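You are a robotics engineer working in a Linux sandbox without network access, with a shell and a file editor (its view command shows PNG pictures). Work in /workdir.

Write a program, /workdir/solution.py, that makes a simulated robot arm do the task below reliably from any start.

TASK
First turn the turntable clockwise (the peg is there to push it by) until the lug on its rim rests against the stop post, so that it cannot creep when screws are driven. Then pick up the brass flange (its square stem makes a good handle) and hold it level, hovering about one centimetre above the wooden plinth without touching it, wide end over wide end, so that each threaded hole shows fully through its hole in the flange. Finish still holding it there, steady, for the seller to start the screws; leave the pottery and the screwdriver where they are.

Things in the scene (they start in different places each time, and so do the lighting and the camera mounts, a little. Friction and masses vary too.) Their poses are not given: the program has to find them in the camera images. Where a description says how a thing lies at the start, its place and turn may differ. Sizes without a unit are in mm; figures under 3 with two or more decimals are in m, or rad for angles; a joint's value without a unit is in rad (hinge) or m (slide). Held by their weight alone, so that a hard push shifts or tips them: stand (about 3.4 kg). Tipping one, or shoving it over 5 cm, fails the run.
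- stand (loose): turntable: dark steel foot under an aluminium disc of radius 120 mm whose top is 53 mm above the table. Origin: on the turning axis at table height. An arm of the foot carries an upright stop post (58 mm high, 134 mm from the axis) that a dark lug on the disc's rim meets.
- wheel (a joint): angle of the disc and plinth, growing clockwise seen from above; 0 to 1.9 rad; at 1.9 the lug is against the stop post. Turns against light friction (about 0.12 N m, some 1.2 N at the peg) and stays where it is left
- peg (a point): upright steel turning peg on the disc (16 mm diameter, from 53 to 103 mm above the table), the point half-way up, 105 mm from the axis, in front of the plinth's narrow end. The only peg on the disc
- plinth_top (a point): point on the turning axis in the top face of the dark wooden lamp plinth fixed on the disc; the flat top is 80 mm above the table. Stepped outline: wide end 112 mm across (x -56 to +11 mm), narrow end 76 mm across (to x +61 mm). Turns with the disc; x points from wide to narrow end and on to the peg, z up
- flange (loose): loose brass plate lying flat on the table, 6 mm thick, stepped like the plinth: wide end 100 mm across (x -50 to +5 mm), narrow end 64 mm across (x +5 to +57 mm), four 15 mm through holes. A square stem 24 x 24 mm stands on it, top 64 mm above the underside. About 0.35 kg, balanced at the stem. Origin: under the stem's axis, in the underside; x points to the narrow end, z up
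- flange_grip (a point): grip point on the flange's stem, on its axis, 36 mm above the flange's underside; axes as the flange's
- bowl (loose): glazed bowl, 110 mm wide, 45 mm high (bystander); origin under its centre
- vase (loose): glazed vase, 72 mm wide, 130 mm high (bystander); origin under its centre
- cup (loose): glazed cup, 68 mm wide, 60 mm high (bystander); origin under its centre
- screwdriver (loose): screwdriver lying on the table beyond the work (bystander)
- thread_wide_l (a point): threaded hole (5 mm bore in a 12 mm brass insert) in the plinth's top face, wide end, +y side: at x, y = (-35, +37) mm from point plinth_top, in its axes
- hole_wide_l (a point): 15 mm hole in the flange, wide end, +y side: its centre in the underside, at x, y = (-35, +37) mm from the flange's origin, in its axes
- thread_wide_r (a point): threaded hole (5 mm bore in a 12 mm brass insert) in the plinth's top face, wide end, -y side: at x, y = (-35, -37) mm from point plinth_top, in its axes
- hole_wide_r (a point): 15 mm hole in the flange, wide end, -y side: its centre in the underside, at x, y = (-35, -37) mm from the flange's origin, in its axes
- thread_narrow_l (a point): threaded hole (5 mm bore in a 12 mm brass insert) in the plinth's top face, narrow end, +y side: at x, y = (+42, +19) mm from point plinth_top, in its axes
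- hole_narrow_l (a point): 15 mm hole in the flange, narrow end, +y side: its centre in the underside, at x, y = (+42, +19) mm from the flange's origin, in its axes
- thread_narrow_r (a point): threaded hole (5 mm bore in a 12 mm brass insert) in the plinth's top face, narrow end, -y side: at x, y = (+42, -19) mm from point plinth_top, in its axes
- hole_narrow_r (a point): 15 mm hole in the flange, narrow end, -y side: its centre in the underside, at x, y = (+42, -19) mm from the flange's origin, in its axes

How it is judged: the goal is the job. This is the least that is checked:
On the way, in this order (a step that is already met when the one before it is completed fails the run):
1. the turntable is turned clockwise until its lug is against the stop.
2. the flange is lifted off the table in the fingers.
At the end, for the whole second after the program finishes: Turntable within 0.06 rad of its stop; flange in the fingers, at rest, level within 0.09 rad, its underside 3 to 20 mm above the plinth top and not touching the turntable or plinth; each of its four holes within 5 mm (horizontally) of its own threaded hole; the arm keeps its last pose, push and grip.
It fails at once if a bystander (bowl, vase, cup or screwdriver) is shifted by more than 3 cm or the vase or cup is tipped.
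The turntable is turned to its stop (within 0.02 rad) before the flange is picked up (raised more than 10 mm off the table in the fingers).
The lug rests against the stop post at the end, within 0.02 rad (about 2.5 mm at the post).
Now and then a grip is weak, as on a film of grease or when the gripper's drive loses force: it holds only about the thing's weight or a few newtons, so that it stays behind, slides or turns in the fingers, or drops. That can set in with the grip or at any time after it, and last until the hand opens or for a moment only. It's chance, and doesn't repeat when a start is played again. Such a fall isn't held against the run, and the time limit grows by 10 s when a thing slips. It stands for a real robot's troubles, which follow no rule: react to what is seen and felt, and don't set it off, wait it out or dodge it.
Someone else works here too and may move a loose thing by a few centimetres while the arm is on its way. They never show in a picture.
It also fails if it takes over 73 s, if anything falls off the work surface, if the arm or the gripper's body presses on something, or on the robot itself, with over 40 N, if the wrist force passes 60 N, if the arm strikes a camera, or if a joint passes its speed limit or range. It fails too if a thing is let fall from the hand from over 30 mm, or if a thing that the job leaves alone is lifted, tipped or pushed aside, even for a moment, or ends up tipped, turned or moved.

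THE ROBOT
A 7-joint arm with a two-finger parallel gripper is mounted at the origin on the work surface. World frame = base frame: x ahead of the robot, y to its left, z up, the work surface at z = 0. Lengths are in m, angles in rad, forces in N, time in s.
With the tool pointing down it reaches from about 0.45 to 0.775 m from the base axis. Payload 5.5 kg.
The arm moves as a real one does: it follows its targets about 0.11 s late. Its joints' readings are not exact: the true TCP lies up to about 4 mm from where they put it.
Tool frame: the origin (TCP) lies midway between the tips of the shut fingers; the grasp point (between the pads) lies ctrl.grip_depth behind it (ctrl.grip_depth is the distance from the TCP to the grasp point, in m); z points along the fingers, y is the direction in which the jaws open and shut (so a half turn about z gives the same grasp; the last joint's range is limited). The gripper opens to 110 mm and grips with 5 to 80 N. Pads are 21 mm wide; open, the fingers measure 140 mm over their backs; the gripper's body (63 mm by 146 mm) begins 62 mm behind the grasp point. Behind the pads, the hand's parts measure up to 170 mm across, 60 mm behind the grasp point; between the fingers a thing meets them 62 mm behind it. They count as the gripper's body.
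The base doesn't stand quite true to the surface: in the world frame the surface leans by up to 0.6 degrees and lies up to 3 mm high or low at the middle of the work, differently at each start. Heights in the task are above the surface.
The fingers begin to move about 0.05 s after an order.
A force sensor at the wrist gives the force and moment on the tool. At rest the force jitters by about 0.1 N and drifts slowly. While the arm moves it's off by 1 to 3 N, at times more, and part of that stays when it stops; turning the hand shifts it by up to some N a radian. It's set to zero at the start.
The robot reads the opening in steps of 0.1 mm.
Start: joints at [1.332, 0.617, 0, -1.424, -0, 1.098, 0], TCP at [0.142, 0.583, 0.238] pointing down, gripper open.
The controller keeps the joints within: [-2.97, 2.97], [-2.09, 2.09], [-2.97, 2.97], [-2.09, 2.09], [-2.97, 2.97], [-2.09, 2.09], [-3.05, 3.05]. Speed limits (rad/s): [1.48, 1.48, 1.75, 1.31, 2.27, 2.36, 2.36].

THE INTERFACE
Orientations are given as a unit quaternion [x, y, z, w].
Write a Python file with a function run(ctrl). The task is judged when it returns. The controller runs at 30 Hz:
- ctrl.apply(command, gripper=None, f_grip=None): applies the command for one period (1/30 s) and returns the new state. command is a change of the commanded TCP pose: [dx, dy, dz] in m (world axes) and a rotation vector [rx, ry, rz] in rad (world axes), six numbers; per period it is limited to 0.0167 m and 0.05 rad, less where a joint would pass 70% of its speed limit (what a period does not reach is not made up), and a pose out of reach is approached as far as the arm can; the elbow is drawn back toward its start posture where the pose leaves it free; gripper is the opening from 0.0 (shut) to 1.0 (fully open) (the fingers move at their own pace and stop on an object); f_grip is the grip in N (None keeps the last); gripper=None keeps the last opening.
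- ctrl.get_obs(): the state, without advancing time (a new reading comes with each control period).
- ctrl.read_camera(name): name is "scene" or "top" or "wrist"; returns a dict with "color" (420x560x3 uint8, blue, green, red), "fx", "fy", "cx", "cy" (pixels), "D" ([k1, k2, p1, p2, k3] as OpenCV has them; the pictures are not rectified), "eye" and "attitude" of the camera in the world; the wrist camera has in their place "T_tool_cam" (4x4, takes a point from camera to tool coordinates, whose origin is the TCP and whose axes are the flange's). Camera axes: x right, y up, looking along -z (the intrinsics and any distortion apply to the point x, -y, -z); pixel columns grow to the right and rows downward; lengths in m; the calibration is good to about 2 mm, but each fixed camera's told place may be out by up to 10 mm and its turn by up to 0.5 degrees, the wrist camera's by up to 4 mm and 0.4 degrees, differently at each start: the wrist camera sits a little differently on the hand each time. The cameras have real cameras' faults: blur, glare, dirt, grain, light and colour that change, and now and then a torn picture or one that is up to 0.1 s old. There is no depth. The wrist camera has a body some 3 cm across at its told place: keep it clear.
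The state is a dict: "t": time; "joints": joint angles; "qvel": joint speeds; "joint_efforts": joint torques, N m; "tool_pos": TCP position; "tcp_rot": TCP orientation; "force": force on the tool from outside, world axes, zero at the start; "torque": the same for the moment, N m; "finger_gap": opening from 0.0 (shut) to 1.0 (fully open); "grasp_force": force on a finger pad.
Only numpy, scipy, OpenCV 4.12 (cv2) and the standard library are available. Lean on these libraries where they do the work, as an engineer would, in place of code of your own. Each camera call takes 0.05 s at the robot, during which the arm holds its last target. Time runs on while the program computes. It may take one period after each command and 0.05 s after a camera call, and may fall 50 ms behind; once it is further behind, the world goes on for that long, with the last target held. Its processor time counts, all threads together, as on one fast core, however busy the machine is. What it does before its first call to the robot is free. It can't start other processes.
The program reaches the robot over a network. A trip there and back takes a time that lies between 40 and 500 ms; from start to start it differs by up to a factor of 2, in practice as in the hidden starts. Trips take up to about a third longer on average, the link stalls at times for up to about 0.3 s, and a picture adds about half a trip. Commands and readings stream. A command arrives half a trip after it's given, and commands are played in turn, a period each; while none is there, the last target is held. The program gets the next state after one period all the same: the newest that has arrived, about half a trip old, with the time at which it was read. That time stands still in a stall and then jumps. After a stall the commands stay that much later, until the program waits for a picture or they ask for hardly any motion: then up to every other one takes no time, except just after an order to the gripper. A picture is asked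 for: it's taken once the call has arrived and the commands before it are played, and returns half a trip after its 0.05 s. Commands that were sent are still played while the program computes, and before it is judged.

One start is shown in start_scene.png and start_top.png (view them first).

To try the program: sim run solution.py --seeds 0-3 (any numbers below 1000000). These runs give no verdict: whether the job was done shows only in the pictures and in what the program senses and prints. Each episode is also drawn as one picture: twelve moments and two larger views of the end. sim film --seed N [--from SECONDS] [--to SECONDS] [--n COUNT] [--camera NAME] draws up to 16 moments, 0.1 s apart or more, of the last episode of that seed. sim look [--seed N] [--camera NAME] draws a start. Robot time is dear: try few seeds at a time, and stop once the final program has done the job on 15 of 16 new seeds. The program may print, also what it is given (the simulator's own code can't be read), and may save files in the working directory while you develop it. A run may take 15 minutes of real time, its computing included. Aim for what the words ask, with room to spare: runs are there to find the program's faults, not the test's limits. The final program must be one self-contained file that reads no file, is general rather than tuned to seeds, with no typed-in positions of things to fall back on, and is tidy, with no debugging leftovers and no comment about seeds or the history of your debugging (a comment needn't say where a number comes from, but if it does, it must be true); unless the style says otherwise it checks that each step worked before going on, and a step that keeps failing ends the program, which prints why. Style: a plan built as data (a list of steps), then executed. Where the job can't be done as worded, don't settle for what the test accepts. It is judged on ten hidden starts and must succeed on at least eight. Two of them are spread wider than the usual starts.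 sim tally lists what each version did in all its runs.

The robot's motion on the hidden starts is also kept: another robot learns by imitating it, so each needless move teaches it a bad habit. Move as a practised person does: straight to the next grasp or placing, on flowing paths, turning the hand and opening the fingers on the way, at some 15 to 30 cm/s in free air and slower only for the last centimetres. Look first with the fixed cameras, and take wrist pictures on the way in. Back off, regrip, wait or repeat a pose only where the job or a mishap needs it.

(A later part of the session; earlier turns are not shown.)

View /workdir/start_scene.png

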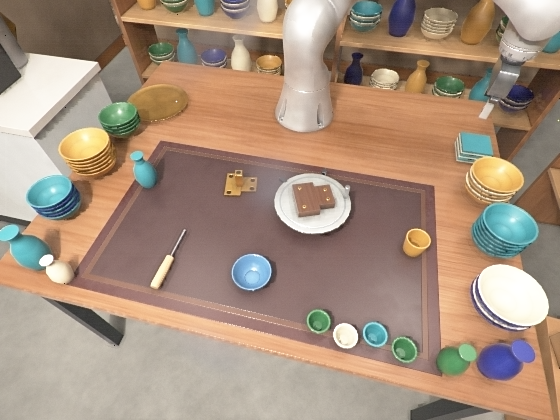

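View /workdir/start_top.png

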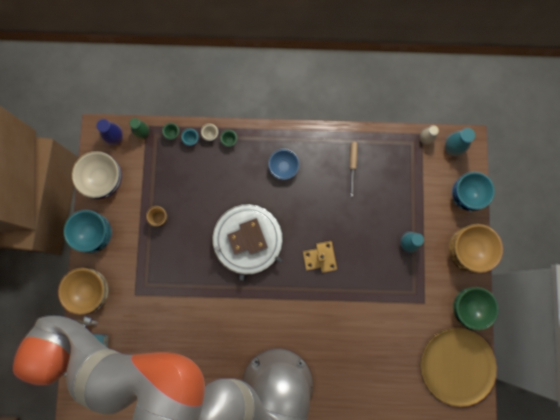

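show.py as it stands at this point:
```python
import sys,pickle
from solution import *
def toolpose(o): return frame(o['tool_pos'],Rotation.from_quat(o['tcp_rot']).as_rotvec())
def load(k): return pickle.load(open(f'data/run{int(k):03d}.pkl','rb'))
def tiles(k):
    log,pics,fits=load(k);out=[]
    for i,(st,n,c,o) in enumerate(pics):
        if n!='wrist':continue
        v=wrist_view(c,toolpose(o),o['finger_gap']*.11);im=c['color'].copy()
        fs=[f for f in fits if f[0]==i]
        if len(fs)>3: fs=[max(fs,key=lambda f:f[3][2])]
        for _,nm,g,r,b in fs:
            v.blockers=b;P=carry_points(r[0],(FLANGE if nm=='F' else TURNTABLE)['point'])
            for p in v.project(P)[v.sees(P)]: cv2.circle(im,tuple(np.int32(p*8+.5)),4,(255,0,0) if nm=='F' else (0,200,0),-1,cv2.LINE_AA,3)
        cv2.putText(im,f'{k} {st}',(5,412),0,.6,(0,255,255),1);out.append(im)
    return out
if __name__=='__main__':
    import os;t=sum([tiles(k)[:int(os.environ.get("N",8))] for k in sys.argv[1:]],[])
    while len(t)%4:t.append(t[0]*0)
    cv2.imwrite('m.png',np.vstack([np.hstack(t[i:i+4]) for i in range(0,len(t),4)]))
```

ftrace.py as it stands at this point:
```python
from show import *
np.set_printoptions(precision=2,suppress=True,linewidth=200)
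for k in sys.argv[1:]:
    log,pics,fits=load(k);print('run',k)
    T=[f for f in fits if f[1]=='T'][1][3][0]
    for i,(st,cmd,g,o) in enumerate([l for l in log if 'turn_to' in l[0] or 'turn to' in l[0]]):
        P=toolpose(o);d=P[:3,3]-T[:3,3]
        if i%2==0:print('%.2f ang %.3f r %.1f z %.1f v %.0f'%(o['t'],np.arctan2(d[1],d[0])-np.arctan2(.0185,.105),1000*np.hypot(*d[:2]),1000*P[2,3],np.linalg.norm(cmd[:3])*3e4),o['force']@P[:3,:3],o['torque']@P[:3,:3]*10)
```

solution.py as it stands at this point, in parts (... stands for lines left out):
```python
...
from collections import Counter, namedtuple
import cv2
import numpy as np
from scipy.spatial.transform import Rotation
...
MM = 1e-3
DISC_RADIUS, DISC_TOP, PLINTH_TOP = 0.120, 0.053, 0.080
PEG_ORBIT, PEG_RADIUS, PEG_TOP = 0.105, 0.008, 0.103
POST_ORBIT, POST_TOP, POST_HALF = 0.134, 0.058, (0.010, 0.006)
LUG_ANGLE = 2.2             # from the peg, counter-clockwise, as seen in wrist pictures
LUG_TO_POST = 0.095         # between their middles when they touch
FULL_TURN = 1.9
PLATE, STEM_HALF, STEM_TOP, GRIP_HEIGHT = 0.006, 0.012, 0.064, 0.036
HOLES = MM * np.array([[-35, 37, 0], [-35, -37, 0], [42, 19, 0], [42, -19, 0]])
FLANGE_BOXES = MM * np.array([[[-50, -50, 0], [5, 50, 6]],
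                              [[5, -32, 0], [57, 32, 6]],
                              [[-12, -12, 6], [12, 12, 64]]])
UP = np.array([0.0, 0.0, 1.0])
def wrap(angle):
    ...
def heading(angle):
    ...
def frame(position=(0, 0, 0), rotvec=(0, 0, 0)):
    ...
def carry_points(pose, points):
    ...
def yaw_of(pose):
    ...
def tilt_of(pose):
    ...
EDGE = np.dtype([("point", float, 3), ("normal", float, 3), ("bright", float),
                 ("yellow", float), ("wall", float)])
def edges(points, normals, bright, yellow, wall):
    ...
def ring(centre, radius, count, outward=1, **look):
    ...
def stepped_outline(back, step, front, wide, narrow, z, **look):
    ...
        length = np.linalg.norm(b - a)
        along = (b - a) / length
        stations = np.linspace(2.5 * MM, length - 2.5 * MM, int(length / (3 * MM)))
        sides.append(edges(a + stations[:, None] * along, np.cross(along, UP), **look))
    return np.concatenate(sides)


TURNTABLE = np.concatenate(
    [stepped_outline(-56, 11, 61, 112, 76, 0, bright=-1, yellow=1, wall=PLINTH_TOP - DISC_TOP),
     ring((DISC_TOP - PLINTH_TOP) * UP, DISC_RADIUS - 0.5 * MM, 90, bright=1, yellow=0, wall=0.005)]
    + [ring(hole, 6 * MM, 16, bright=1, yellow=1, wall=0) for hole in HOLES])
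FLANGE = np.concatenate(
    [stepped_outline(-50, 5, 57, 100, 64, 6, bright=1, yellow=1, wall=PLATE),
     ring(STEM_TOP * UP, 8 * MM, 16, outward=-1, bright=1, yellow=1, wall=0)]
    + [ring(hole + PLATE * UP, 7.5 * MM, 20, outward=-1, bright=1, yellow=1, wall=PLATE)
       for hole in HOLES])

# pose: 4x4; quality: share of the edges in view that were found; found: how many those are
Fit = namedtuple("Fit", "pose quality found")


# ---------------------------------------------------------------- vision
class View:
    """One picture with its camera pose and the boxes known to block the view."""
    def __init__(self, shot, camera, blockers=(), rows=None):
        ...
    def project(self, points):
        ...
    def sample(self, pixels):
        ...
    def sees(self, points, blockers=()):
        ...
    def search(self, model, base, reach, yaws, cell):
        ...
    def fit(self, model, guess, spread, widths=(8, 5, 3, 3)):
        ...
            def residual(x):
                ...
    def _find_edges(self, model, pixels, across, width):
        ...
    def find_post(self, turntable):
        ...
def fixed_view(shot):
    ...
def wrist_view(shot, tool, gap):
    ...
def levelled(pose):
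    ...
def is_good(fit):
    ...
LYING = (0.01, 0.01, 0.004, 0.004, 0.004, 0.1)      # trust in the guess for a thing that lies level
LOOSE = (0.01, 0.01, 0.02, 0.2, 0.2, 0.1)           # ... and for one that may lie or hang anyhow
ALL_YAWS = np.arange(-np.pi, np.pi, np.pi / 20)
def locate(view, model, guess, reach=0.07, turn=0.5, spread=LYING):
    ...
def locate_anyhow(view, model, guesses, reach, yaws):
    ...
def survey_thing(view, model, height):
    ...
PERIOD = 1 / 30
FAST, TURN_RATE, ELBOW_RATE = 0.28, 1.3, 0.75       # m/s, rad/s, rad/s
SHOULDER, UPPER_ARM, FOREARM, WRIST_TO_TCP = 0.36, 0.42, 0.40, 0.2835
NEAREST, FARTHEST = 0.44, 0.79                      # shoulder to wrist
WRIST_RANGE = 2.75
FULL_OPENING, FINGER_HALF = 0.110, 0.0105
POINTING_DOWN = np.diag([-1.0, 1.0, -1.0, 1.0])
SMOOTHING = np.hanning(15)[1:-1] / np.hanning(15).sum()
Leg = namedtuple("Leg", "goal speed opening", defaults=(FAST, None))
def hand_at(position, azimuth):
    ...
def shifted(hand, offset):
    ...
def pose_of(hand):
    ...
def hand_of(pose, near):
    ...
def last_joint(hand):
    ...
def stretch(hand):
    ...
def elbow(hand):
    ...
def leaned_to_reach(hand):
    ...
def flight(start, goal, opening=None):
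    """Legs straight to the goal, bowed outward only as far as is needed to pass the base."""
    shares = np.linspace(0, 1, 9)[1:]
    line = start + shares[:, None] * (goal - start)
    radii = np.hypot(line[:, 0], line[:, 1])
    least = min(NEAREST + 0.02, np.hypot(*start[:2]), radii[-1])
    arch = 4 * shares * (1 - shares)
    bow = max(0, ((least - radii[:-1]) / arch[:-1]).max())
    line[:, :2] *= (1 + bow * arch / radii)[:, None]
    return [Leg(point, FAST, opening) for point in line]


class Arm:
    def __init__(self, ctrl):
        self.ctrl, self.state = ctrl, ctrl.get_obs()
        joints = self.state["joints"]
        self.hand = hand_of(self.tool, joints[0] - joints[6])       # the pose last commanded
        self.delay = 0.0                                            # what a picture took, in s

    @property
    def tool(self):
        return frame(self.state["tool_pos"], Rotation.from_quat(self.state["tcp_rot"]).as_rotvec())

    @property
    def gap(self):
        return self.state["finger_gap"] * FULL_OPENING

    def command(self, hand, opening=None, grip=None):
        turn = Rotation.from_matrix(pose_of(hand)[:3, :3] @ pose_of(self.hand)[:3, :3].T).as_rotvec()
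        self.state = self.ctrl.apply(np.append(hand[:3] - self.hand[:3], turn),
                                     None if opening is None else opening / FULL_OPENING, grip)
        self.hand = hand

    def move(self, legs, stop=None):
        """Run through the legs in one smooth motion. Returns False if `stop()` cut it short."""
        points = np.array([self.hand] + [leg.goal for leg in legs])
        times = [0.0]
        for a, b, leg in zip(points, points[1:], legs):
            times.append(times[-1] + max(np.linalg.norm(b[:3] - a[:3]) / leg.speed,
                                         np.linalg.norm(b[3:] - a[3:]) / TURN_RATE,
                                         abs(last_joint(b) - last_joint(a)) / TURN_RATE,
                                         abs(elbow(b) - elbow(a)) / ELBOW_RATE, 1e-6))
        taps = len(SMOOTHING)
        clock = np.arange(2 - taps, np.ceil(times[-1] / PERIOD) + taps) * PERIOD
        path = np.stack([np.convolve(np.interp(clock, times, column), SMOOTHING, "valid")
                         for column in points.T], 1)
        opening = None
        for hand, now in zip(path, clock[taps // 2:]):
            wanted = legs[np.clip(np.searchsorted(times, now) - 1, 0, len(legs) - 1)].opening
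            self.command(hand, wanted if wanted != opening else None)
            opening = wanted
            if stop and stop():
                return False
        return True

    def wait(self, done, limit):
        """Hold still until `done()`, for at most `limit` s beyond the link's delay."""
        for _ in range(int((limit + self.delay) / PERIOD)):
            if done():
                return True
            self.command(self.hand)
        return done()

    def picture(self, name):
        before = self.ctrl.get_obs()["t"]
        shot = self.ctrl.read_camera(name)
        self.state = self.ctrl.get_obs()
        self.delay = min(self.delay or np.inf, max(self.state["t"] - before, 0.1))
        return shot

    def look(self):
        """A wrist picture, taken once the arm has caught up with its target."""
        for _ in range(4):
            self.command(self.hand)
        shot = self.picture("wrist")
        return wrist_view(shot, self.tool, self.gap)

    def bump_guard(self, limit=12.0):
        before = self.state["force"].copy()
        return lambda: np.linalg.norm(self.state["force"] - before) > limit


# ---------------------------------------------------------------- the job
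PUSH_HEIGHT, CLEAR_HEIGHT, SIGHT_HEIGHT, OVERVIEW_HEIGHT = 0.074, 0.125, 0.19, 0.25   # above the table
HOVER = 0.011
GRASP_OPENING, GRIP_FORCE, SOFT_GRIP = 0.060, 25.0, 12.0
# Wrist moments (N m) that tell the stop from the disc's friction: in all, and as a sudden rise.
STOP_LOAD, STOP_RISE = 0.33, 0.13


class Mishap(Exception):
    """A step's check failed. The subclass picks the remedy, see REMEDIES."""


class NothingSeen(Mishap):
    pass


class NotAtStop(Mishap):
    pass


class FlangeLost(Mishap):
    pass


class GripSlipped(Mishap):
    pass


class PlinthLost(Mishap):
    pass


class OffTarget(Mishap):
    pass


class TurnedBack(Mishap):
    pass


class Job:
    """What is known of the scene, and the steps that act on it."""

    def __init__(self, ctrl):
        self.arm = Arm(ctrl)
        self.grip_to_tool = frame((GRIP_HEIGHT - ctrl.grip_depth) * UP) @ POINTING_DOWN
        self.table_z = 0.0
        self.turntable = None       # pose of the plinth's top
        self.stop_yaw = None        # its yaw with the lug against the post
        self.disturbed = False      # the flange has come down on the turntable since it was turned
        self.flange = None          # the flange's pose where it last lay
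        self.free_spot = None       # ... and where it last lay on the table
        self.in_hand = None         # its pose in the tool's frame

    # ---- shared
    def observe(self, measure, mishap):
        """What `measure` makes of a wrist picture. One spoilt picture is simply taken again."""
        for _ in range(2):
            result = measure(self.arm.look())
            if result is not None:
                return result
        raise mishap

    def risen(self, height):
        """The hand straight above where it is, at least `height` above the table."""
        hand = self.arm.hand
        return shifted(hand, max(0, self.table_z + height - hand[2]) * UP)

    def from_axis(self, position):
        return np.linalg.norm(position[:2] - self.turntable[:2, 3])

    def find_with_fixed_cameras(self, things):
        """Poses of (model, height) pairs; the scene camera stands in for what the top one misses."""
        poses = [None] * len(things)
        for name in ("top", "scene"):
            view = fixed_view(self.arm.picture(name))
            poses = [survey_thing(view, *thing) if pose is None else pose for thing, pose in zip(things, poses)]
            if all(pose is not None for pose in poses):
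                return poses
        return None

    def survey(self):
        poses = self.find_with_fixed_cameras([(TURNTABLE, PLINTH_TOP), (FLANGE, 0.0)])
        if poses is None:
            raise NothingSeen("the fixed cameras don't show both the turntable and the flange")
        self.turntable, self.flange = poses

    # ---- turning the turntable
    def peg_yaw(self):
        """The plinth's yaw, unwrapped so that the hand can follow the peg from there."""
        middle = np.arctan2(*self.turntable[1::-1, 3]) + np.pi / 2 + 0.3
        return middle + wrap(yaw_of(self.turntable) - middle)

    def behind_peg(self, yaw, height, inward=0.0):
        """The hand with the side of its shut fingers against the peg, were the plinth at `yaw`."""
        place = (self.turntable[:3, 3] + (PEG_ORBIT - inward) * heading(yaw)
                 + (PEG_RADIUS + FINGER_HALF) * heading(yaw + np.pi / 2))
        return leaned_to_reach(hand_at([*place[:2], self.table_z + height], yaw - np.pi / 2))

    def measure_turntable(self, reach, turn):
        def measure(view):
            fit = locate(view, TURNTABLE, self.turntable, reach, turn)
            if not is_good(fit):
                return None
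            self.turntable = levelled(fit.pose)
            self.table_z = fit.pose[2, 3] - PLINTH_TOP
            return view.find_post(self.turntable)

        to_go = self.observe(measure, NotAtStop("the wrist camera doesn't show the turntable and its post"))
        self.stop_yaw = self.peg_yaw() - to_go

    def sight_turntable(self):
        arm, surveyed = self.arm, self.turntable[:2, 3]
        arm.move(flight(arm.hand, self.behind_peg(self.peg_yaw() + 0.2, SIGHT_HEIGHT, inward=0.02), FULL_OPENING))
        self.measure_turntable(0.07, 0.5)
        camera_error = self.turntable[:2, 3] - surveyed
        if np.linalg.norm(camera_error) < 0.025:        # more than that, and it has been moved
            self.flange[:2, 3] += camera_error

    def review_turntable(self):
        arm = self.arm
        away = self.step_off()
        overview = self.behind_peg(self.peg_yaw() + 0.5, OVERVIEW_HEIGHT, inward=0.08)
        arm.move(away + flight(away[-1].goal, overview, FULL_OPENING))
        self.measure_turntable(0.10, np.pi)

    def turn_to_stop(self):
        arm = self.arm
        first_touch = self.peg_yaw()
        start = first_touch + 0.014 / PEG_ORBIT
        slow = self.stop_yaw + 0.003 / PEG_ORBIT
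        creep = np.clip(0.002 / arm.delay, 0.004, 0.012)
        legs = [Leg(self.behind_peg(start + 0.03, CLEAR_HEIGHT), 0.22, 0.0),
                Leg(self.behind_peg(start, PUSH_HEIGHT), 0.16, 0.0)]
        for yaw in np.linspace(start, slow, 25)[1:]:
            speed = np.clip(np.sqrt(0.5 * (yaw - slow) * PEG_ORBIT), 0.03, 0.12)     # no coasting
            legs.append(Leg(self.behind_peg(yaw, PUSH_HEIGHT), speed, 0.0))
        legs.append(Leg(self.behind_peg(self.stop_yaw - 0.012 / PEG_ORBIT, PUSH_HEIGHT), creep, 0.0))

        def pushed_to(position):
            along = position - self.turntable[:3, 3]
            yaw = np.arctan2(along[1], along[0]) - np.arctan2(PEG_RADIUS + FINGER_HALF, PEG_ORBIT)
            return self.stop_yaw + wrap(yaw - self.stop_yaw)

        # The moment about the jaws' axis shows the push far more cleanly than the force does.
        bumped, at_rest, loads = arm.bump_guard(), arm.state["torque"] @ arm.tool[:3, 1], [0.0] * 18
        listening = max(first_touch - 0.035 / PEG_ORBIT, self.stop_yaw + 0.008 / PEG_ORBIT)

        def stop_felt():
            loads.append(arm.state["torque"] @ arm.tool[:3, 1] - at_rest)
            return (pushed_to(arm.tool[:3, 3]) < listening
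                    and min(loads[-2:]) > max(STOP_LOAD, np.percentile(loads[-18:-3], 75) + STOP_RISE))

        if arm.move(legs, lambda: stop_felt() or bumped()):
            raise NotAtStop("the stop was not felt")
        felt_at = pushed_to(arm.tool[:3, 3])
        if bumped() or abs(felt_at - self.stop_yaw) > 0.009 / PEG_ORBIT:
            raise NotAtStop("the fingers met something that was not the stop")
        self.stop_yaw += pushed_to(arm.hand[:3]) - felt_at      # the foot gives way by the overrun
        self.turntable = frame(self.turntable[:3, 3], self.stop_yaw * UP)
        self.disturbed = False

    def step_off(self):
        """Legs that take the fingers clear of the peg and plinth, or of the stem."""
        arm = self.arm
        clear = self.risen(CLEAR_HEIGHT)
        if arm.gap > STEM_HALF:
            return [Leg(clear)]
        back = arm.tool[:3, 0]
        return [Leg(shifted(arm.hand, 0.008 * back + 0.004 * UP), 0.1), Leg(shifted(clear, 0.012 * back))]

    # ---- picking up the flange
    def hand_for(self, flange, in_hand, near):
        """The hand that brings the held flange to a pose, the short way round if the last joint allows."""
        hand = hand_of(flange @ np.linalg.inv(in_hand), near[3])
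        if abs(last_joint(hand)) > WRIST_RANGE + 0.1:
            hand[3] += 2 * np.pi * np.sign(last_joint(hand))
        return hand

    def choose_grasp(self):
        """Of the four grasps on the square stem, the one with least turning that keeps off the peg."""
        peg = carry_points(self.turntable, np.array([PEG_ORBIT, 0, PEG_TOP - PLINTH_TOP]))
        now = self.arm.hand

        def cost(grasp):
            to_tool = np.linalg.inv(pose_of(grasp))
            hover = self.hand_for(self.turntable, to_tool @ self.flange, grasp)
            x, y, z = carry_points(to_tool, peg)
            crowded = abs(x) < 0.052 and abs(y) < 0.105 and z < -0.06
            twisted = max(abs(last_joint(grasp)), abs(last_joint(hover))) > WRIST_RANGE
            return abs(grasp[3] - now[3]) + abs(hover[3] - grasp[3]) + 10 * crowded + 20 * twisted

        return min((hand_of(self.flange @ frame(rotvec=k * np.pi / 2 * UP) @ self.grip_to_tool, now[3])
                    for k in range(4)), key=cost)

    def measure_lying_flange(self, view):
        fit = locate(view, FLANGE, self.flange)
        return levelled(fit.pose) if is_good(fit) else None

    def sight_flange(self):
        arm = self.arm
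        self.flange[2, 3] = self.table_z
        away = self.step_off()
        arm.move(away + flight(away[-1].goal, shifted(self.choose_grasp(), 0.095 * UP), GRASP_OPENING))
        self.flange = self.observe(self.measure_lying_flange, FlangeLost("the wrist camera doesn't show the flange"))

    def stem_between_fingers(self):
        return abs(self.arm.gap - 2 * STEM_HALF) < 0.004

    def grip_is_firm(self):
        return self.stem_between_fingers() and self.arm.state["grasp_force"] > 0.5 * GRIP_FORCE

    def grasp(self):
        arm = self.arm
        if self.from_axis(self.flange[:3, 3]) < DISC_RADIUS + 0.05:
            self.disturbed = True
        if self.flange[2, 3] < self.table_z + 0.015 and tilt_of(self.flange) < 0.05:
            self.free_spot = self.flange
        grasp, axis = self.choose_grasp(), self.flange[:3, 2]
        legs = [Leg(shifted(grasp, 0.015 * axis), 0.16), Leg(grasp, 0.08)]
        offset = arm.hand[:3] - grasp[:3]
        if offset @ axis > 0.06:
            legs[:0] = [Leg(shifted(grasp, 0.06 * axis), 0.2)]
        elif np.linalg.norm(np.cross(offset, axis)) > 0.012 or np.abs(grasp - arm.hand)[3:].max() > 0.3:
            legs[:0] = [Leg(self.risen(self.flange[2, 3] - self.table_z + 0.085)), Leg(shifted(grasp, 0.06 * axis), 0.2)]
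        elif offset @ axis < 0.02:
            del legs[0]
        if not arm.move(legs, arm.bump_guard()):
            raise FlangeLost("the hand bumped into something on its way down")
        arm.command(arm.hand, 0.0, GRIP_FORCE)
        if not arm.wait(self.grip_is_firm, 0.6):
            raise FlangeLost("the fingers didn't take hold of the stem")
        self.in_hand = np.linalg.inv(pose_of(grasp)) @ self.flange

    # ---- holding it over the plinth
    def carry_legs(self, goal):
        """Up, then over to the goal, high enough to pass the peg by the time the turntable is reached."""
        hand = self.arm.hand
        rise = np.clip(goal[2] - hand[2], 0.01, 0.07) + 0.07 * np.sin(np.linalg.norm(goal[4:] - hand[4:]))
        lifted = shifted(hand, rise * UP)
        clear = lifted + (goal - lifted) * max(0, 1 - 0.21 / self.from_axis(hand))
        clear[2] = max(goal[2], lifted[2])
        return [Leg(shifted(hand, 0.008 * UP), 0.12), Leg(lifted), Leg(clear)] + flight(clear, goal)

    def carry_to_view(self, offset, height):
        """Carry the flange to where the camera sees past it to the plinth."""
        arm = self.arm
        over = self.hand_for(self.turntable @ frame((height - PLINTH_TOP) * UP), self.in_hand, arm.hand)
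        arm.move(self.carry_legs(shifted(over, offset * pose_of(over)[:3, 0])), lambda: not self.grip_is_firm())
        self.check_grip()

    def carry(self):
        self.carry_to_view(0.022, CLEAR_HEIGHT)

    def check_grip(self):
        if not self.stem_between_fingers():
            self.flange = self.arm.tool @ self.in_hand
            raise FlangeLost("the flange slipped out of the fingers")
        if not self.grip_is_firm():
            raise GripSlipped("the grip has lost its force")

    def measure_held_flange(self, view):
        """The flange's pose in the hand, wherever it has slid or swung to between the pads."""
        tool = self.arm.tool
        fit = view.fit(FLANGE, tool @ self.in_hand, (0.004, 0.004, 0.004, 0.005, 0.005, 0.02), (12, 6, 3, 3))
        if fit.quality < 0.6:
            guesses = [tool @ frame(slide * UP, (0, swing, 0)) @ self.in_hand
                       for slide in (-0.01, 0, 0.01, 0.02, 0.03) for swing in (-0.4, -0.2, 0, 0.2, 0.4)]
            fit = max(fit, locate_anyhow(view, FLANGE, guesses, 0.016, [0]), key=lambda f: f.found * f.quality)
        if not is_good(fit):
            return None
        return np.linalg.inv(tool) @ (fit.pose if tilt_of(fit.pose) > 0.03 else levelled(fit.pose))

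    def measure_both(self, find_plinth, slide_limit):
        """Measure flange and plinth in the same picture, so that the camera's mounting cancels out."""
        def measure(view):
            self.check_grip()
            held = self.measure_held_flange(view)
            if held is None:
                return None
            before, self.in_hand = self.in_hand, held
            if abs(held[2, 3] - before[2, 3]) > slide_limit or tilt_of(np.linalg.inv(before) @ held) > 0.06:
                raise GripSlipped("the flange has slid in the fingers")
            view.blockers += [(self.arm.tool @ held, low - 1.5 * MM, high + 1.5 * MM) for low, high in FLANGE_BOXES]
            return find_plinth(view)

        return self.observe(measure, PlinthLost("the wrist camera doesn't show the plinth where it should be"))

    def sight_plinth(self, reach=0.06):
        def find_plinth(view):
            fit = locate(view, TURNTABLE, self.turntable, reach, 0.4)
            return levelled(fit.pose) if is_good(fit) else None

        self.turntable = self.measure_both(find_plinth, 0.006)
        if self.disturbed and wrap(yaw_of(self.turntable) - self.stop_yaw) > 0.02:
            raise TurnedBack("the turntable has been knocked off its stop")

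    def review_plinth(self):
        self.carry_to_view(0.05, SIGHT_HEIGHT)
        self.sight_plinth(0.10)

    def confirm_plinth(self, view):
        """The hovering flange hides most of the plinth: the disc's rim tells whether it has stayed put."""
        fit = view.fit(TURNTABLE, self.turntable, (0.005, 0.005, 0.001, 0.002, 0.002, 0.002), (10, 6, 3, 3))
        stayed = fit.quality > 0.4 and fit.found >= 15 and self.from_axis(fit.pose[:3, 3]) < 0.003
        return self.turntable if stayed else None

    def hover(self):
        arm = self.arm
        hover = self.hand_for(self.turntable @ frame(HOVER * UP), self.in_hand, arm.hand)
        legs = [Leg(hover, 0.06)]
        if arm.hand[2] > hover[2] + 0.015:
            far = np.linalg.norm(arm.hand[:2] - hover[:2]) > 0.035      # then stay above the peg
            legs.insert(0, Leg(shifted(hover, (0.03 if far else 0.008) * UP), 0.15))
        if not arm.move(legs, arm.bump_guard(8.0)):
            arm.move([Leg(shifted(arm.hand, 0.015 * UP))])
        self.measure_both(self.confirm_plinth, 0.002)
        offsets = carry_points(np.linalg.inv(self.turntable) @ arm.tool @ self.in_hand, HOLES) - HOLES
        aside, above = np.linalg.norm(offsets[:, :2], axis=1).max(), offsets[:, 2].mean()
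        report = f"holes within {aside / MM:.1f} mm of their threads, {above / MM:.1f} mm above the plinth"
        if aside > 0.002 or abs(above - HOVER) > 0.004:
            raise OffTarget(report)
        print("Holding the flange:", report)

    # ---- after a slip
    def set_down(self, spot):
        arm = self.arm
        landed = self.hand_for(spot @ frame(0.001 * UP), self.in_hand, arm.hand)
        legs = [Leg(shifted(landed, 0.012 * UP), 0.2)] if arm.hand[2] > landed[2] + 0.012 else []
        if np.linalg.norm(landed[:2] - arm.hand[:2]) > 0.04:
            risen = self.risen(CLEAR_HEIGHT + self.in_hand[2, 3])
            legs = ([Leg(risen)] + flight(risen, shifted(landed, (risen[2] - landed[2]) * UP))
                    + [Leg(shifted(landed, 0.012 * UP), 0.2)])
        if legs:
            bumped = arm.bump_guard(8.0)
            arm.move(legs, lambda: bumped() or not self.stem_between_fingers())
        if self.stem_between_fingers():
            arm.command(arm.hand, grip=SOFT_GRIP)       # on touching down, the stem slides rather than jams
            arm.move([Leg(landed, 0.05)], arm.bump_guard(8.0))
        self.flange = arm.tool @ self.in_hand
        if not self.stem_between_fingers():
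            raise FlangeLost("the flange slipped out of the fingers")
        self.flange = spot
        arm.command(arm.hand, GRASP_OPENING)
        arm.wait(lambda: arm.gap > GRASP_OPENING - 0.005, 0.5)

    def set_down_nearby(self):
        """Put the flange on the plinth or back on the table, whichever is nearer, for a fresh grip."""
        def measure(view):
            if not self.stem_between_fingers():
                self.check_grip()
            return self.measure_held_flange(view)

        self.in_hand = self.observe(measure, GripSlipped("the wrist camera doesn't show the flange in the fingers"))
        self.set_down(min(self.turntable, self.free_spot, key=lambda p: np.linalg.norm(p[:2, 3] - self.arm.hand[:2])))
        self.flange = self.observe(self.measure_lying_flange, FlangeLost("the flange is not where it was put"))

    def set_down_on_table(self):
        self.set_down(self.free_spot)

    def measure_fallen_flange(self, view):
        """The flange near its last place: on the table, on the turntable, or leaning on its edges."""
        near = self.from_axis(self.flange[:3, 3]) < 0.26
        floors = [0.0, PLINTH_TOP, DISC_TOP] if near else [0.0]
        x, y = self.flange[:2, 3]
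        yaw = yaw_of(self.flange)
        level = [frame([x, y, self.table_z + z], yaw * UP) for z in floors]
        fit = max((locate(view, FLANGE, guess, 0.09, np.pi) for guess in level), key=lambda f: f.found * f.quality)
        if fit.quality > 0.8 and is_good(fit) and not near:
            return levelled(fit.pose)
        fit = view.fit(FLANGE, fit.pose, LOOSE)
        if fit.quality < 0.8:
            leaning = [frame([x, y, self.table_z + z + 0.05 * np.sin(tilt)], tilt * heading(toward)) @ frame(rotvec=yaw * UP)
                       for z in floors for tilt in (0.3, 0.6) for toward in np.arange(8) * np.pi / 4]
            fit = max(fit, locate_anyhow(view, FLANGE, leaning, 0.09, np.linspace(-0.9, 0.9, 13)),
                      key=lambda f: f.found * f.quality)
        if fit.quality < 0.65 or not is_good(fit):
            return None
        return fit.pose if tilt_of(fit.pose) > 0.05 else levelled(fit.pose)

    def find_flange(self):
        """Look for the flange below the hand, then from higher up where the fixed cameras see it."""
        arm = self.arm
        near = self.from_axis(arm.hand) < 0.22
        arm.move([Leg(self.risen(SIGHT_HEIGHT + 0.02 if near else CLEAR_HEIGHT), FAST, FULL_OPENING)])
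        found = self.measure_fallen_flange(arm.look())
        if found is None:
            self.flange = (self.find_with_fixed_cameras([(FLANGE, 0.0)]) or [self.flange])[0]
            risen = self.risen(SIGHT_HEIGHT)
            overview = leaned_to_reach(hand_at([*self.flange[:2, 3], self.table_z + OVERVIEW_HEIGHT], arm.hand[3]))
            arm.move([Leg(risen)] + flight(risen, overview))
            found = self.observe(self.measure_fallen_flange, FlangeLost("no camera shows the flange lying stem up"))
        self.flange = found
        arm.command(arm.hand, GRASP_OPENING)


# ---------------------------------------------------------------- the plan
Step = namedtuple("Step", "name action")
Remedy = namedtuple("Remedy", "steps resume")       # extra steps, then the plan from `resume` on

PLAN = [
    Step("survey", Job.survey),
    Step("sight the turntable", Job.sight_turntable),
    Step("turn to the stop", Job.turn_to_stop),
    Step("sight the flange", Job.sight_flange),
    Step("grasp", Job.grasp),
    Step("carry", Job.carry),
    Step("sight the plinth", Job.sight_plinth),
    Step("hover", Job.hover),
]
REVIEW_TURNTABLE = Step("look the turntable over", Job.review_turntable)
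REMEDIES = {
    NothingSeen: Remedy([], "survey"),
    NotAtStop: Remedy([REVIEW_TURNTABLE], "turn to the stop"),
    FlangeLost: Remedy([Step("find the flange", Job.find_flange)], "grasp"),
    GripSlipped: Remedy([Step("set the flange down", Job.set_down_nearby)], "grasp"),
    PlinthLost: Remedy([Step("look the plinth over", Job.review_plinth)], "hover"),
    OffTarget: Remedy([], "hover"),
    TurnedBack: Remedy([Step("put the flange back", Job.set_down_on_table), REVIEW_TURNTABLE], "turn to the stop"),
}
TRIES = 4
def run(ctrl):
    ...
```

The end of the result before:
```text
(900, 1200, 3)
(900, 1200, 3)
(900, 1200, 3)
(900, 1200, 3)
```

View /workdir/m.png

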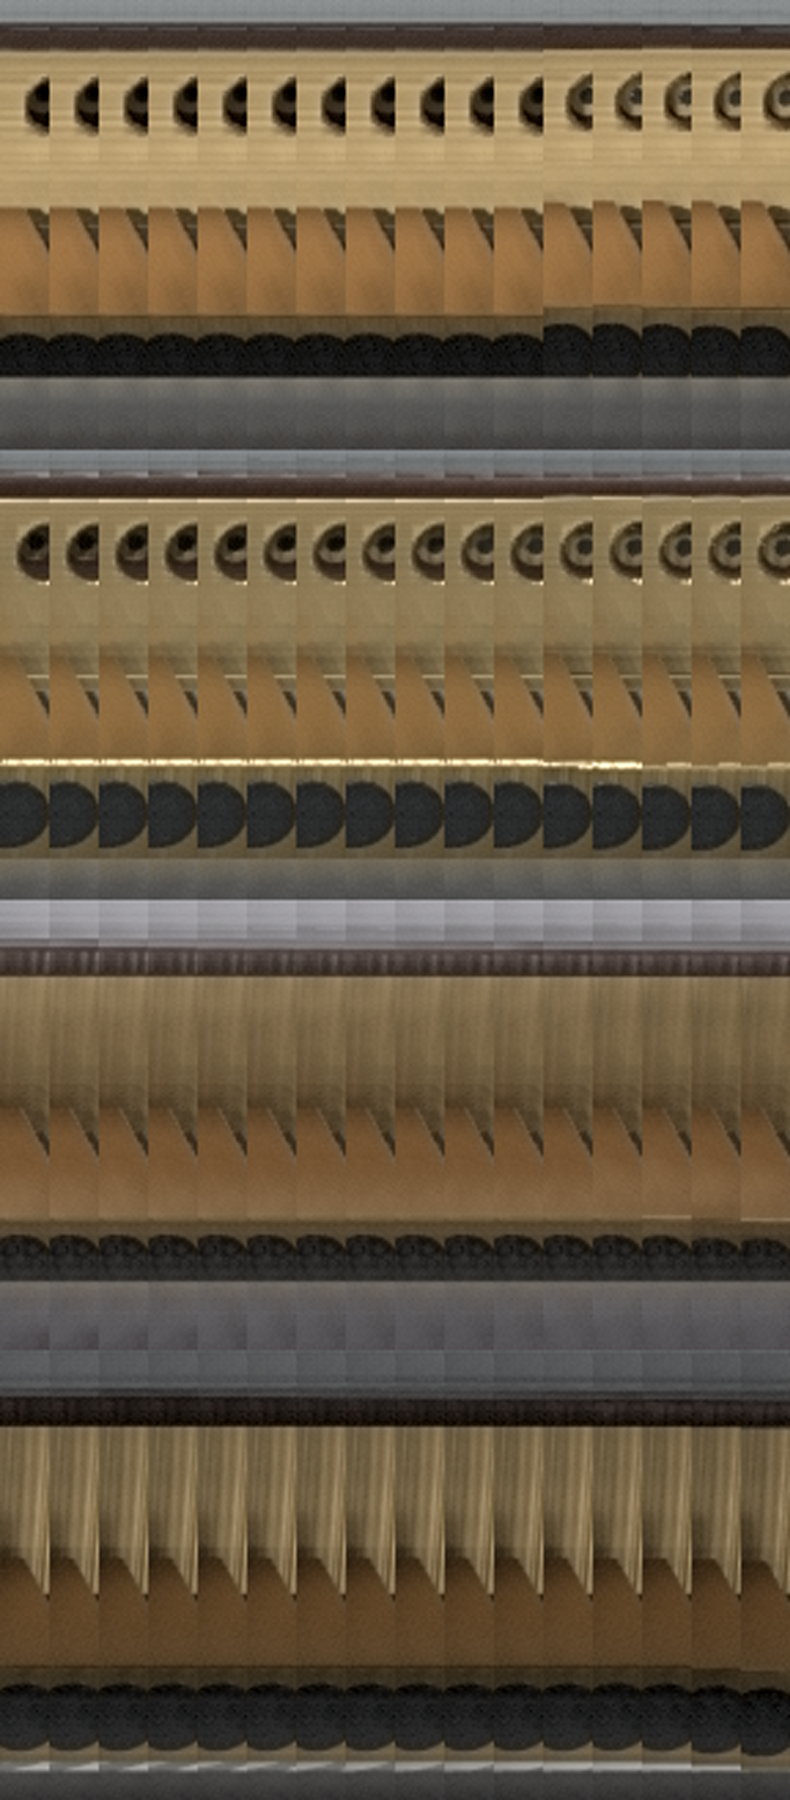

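```bash
cd /workdir; cat > cal.py <<'E'
import solution as S
from show import *
np.set_printoptions(precision=1,suppress=True,linewidth=220)
runs={k:load(k) for k in range(3,11)}
truth={7:7.8,8:8.8,9:9.9,10:7.2}
def ev(zo,zi,rr,zr,rh):
    S.TURNTABLE=np.concatenate([stepped_outline(-56,11,61,112,76,zo,bright=-1,yellow=1,wall=.027),ring((zr-27)*MM*UP,rr*MM,90,bright=1,yellow=0,wall=.005)]+[ring(h+zi*MM*UP,6*MM,16,bright=1,yellow=1,wall=0) for h in HOLES])
    S.FLANGE=np.concatenate([stepped_outline(-50,5,57,100,64,6,bright=1,yellow=1,wall=PLATE),ring(STEM_TOP*UP,8*MM,16,outward=-1,bright=1,yellow=1,wall=0)]+[ring(h+PLATE*UP,rh*MM,20,outward=-1,bright=1,yellow=1,wall=PLATE) for h in HOLES])
    a,b,c,q=[],[],[],[]
    for k,(log,pics,fits) in runs.items():
        z={}
        for i,nm,g,r,bl in fits:
            st,n,cc,o=pics[i]
            if n!='wrist' or (st,nm) in z: continue
            v=wrist_view(cc,toolpose(o),o['finger_gap']*.11);v.blockers=bl if nm=='T' else bl[:2]
            f=v.fit(S.FLANGE if nm=='F' else S.TURNTABLE,r[0],LYING);z[st,nm]=(f.pose[2,3]*1e3,r[0][2,3]*1e3);q.append(f.quality)
        a.append(z['sight the flange','F'][0]-z['sight the turntable','T'][0]+80)
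        c.append(z['sight the plinth','F'][0]-z['sight the plinth','T'][0]-(z['sight the plinth','F'][1]-z['sight the plinth','T'][1]))
        if k in truth:b.append(11+c[-1]-truth[k])
    print((zo,zi,rr,zr,rh),'table',np.array(a),'gap err',np.array(b),'q %.3f'%np.mean(q))
for p in [(0,0,119.5,0,7.5),(0,0,119.5,0,7.8),(0,0,119.5,0,8),(-1.5,0,119.5,0,7.8),(-1.5,0,119.5,-1,7.8),(-1.5,.5,119.5,-1,7.8),(-2,0,119.5,-1.5,7.8),(-2,0,119.5,-2,7.9)]: ev(*p)
E
python3 cal.py; python3 ftrace.py 10 | sed -n 14,19p; python3 -c "
from show import *
log,pics,fits=load(10)
for st,cmd,g,o in log:
  if 5.2<o['t']<5.5: R=toolpose(o)[:3,:3];print(o['t'],o['force'].round(1),(o['torque']@R).round(2))"
```

```text
(0, 0, 119.5, 0, 7.5) table [4.4 2.5 2.2 5.6 7.6 3.4 4.4 6.5] gap err [3.1 2.  1.1 3.7] q 0.851
(0, 0, 119.5, 0, 7.8) table [3.6 1.8 1.5 4.9 7.3 2.7 3.8 6. ] gap err [2.6 1.8 1.  3.7] q 0.866
(0, 0, 119.5, 0, 8) table [3.1 1.3 1.  4.4 7.  2.2 3.5 5.6] gap err [2.3 1.5 1.1 3.7] q 0.869
(-1.5, 0, 119.5, 0, 7.8) table [3.1 0.8 0.6 3.7 6.2 2.  3.1 4.8] gap err [1.9 1.2 0.4 3.2] q 0.881
(-1.5, 0, 119.5, -1, 7.8) table [2.8 0.5 0.4 3.5 6.  1.9 2.9 4.7] gap err [ 1.5  0.7 -0.2  2.5] q 0.885
(-1.5, 0.5, 119.5, -1, 7.8) table [2.9 0.6 0.5 3.6 6.  2.  3.  4.8] gap err [ 1.5  0.7 -0.1  2.5] q 0.885
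(-2, 0, 119.5, -1.5, 7.8) table [2.5 0.1 0.  3.1 5.5 1.5 2.5 4.3] gap err [ 1.   0.2 -0.6  2. ] q 0.884
(-2, 0, 119.5, -2, 7.9) table [ 2.  -0.2 -0.3  2.8  5.2  1.2  2.2  4. ] gap err [ 0.6 -0.2 -0.9  1.8] q 0.876
5.16 ang 1.912 r 106.3 z 102.5 v 108 [ 0.72 -0.74  1.57] [-0.1   0.2   0.03]
5.23 ang 1.899 r 106.5 z 91.4 v 99 [ 0.38 -0.32  0.67] [ 0.22  0.46 -0.14]
5.29 ang 1.879 r 106.5 z 84.4 v 111 [ 2.55 -1.15  2.25] [ 0.3   0.72 -0.06]
5.36 ang 1.841 r 106.3 z 78.7 v 119 [ 1.11 -2.06  2.76] [ 0.1   0.68 -0.08]
5.42 ang 1.786 r 106.1 z 75.7 v 119 [ 0.77 -0.25  1.18] [ 0.03  0.45 -0.11]
7.38 ang 2.725 r 31.1 z 250.2 v 2 [ 0.22 -0.1  -0.03] [0.12 0.02 0.02]
5.2333 [-0.3 -0.4 -0.7] [ 0.02  0.05 -0.01]
5.2667 [ 0.  -0.3 -0.4] [-0.    0.05 -0.01]
5.2917 [-2.1 -1.9 -2.3] [ 0.03  0.07 -0.01]
5.325 [-2.  -1.1 -1.7] [ 0.02  0.06 -0.02]
5.3583 [-0.5 -2.3 -2.8] [ 0.01  0.07 -0.01]
5.4 [-0.4 -1.  -2.2] [ 0.01  0.05 -0.01]
5.425 [-0.7 -0.4 -1.2] [ 0.    0.04 -0.01]
5.4583 [-14.   -0.6   8.7] [-0.15  1.91 -0.01]
```

```bash
cd /workdir; python3 - <<'E'
s=open('solution.py').read()
a=s.index("TURNTABLE = np.concatenate(");b=s.index("# pose: 4x4;")
s=s[:a]+'''# The plinth's and the disc's edges are rounded and the holes chamfered, so they show a little
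# lower, or wider, than their nominal sizes.
TURNTABLE = np.concatenate(
    [stepped_outline(-56, 11, 61, 112, 76, -1.5, bright=-1, yellow=1, wall=PLINTH_TOP - DISC_TOP),
     ring((DISC_TOP - PLINTH_TOP - MM) * UP, DISC_RADIUS - 0.5 * MM, 90, bright=1, yellow=0, wall=0.005)]
    + [ring(hole, 6 * MM, 16, bright=1, yellow=1, wall=0) for hole in HOLES])
FLANGE = np.concatenate(
    [stepped_outline(-50, 5, 57, 100, 64, 6, bright=1, yellow=1, wall=PLATE),
     ring(STEM_TOP * UP, 8 * MM, 16, outward=-1, bright=1, yellow=1, wall=0)]       # the stem's dark cap
    + [ring(hole + PLATE * UP, 7.8 * MM, 20, outward=-1, bright=1, yellow=1, wall=PLATE) for hole in HOLES])

'''+s[b:]
s=s.replace("rows=382","rows=375").replace("HOVER = 0.011","HOVER = 0.012").replace("0.060, 25.0, 12.0","0.060, 22.0, 14.0")
s=s.replace('''        before = self.state["force"].copy()
        return lambda: np.linalg.norm(self.state["force"] - before) > limit
''','''        """A test that turns true once the force has changed by `limit` for two readings running."""
        before, changes = self.state["force"].copy(), [0.0]

        def bumped():
            changes.append(np.linalg.norm(self.state["force"] - before))
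            return min(changes[-2:]) > limit

        return bumped
''')
s=s.replace('''            speed = np.clip(np.sqrt(0.5 * (yaw - slow) * PEG_ORBIT), 0.03, 0.12)     # no coasting
            legs.append''','''            speed = np.clip(np.sqrt(0.5 * (yaw - slow) * PEG_ORBIT), 0.03, 0.13)     # so that it can't coast
            if yaw > first_touch - 0.006 / PEG_ORBIT:
                speed = min(speed, 0.05)
            legs.append''')
s=s.replace("        if bumped() or abs(felt_at","        if abs(felt_at")
open('solution.py','w').write(s)
E
cat > felt.py <<'E'
from show import *
import glob
for k in sys.argv[1:]:
    log,pics,fits=load(k)
    i,_,_,r,_=[f for f in fits if f[1]=='T' and pics[f[0]][1]=='wrist'][0];T=levelled(r[0])
    st,n,c,o=pics[i];v=wrist_view(c,toolpose(o),o['finger_gap']*.11);turn=v.find_post(T)
    if turn is None: print(k,'no post');continue
    L=[l[3] for l in log if l[0]=='turn to the stop']
    ld=np.array([o['torque']@toolpose(o)[:3,1] for o in L]);ld-=ld[0]
    d=np.array([o['tool_pos']-T[:3,3] for o in L]);a=wrap(np.arctan2(d[:,1],d[:,0])-np.arctan2(.0185,.105)-yaw_of(T)+turn)*105
    fin=[f for f in fits if f[1]=='T' and pics[f[0]][0]=='sight the plinth']
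    j=np.argmax(ld>.15)
    print(k,'first %.1f felt %.1f mm'%(a[j]-turn*105,a[-1]),'peak %.2f'%ld[:-3].max(),'loads',ld[-12:].round(2),'final-pred %.3f'%wrap(yaw_of(fin[0][3][0])-yaw_of(T)+turn) if fin else '')
E
sim run dev.py --seeds 8-15 | grep -v "fit [FT]"| grep -v drawn; python3 felt.py 3 4 5 6 7 8 9 11 12 13 14 15 16 17 18
```

```text
seed 8: ran (16.06 s, 0.64 s of it while the program computed)
  peaks (forces smoothed over 0.04 s; joint_speed as a share of its limit): {'wrist_N': 8.23, 'joint_speed': 0.46}; upsets: ['flange was moved 16 mm at 8.5 s']
  printed:
    0.00 survey
    0.59 sight the turntable
         post 1.616
    3.12 turn to the stop
    6.21 sight the flange
    9.38 grasp
    10.71 carry
    13.18 sight the plinth
    13.71 hover
    Holding the flange: holes within 0.2 mm of their threads, 11.8 mm above the plinth
    14.73 end
    saved run 13
seed 9: ran (15.43 s, 0.64 s of it while the program computed)
  peaks (forces smoothed over 0.04 s; joint_speed as a share of its limit): {'wrist_N': 7.28, 'joint_speed': 0.54}; upsets: ['flange was moved 22 mm at 8.0 s']
  printed:
    0.00 survey
    0.59 sight the turntable
         post 0.896
    4.32 turn to the stop
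    6.66 sight the flange
    8.82 grasp
    10.18 carry
    12.64 sight the plinth
    13.08 hover
    Holding the flange: holes within 0.4 mm of their threads, 12.2 mm above the plinth
    14.11 end
    saved run 12
seed 10: ran (20.07 s, 1.01 s of it while the program computed)
  peaks (forces smoothed over 0.04 s; joint_speed as a share of its limit): {'wrist_N': 5.94, 'joint_speed': 0.51}
  printed:
    0.00 survey
    0.57 sight the turntable
         post 1.472
    3.23 turn to the stop
    'turn to the stop' failed: the fingers met something that was not the stop
    5.18 look the turntable over
         post 0.448
    8.01 turn to the stop
    11.18 sight the flange
    13.97 grasp
    15.26 carry
    17.36 sight the plinth
    17.73 hover
    Holding the flange: holes within 0.3 mm of their threads, 12.0 mm above the plinth
    18.76 end
    saved run 14
seed 11: ran (15.22 s, 0.62 s of it while the program computed)
  peaks (forces smoothed over 0.04 s; joint_speed as a share of its limit): {'wrist_N': 5.84, 'joint_speed': 0.51}
  printed:
    0.00 survey
    0.59 sight the turntable
         post 1.212
    3.23 turn to the stop
    6.06 sight the flange
    8.83 grasp
    10.13 carry
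    12.43 sight the plinth
    12.79 hover
    Holding the flange: holes within 0.1 mm of their threads, 11.8 mm above the plinth
    13.88 end
    saved run 11
seed 12: ran (16.9 s, 0.65 s of it while the program computed)
  peaks (forces smoothed over 0.04 s; joint_speed as a share of its limit): {'wrist_N': 6.64, 'joint_speed': 0.53}
  printed:
    0.00 survey
    0.60 sight the turntable
         post 0.872
    4.42 turn to the stop
    6.76 sight the flange
    9.22 grasp
    10.56 carry
    14.12 sight the plinth
    14.54 hover
    Holding the flange: holes within 0.2 mm of their threads, 11.9 mm above the plinth
    15.57 end
    saved run 15
seed 13: ran (15.93 s, 0.66 s of it while the program computed)
  peaks (forces smoothed over 0.04 s; joint_speed as a share of its limit): {'wrist_N': 5.46, 'joint_speed': 0.45}; upsets: ['flange was moved 32 mm at 2.5 s']
  printed:
    0.00 survey
    0.61 sight the turntable
         post 0.816
    4.37 turn to the stop
    6.60 sight the flange
    9.15 grasp
    10.52 carry
    12.95 sight the plinth
    13.37 hover
    Holding the flange: holes within 0.3 mm of their threads, 11.8 mm above the plinth
    14.61 end
    saved run 16
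seed 14: ran (18.57 s, 0.83 s of it while the program computed)
  peaks (forces smoothed over 0.04 s; joint_speed as a share of its limit): {'wrist_N': 5.7, 'joint_speed': 0.53}
  printed:
    0.00 survey
    0.61 sight the turntable
         post 1.768
    4.57 turn to the stop
    7.73 sight the flange
    10.03 grasp
    11.32 carry
    13.70 sight the plinth
    'sight the plinth' failed: the wrist camera doesn't show the plinth where it should be
    14.36 look the plinth over
    15.52 hover
    Holding the flange: holes within 0.3 mm of their threads, 11.7 mm above the plinth
    17.25 end
    saved run 18
seed 15: ran (15.52 s, 0.69 s of it while the program computed)
  peaks (forces smoothed over 0.04 s; joint_speed as a share of its limit): {'wrist_N': 6.1, 'joint_speed': 0.43}
  printed:
    0.00 survey
    0.63 sight the turntable
         post 1.016
    3.17 turn to the stop
    6.15 sight the flange
    8.77 grasp
    10.07 carry
    12.73 sight the plinth
    13.20 hover
    Holding the flange: holes within 0.3 mm of their threads, 12.2 mm above the plinth
    14.20 end
    saved run 17
8 run
3 first -1.8 felt -2.3 mm peak 0.41 loads [0.27 0.28 0.27 0.27 0.28 0.28 0.28 0.28 0.28 0.28 0.63 0.66] final-pred -0.009
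4 first -2.2 felt 0.3 mm peak 0.77 loads [0.21 0.2  0.22 0.22 0.22 0.22 0.22 0.22 0.23 0.24 0.81 0.8 ] final-pred -0.016
5 first -4.1 felt 0.4 mm peak 0.53 loads [0.27 0.24 0.24 0.25 0.25 0.26 0.25 0.26 0.26 0.38 0.66 0.73] final-pred -0.011
6 first -1.3 felt 1.9 mm peak 0.46 loads [0.18 0.16 0.22 0.19 0.18 0.19 0.19 0.19 0.19 0.19 0.54 0.8 ] final-pred -0.010
7 first -0.9 felt 3.4 mm peak 0.44 loads [0.28 0.26 0.27 0.25 0.23 0.26 0.25 0.25 0.25 0.23 0.88 0.85] final-pred -0.022
8 first -2.3 felt 0.1 mm peak 0.43 loads [0.21 0.21 0.21 0.21 0.22 0.23 0.23 0.23 0.24 0.24 0.79 0.78] final-pred -0.027
9 first -1.5 felt -0.5 mm peak 0.59 loads [0.25 0.25 0.26 0.26 0.27 0.27 0.28 0.28 0.29 0.29 0.9  0.83] final-pred -0.035
11 first -4.7 felt 2.8 mm peak 0.45 loads [0.2  0.19 0.19 0.2  0.21 0.19 0.19 0.2  0.2  0.2  0.87 0.72] final-pred -0.032
12 first 2.5 felt 2.9 mm peak 0.86 loads [0.22 0.22 0.21 0.2  0.2  0.21 0.21 0.2  0.2  0.2  0.64 0.69] final-pred -0.015
13 first -2.3 felt 0.8 mm peak 0.43 loads [0.22 0.22 0.21 0.22 0.22 0.21 0.22 0.21 0.21 0.22 0.76 0.68] final-pred -0.018
14 first -4.8 felt -2.5 mm peak 1.10 loads [0.26 0.29 0.18 0.25 0.26 0.26 0.26 0.27 0.27 0.26 0.79 0.72] final-pred -0.020
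15 first 1.7 felt 2.2 mm peak 0.61 loads [0.19 0.18 0.17 0.16 0.2  0.17 0.17 0.17 0.18 0.18 0.95 0.79] final-pred -0.004
16 first -0.3 felt 2.9 mm peak 0.55 loads [0.23 0.22 0.22 0.23 0.21 0.21 0.22 0.21 0.22 0.28 0.66 0.72] final-pred -0.016
17 first -0.4 felt -3.4 mm peak 0.54 loads [0.27 0.27 0.27 0.28 0.28 0.28 0.27 0.27 0.28 0.28 0.64 0.74] final-pred -0.017
18 first -0.3 felt 2.6 mm peak 0.49 loads [0.18 0.16 0.17 0.18 0.19 0.18 0.17 0.18 0.18 0.18 0.72 0.69] final-pred -0.025
```

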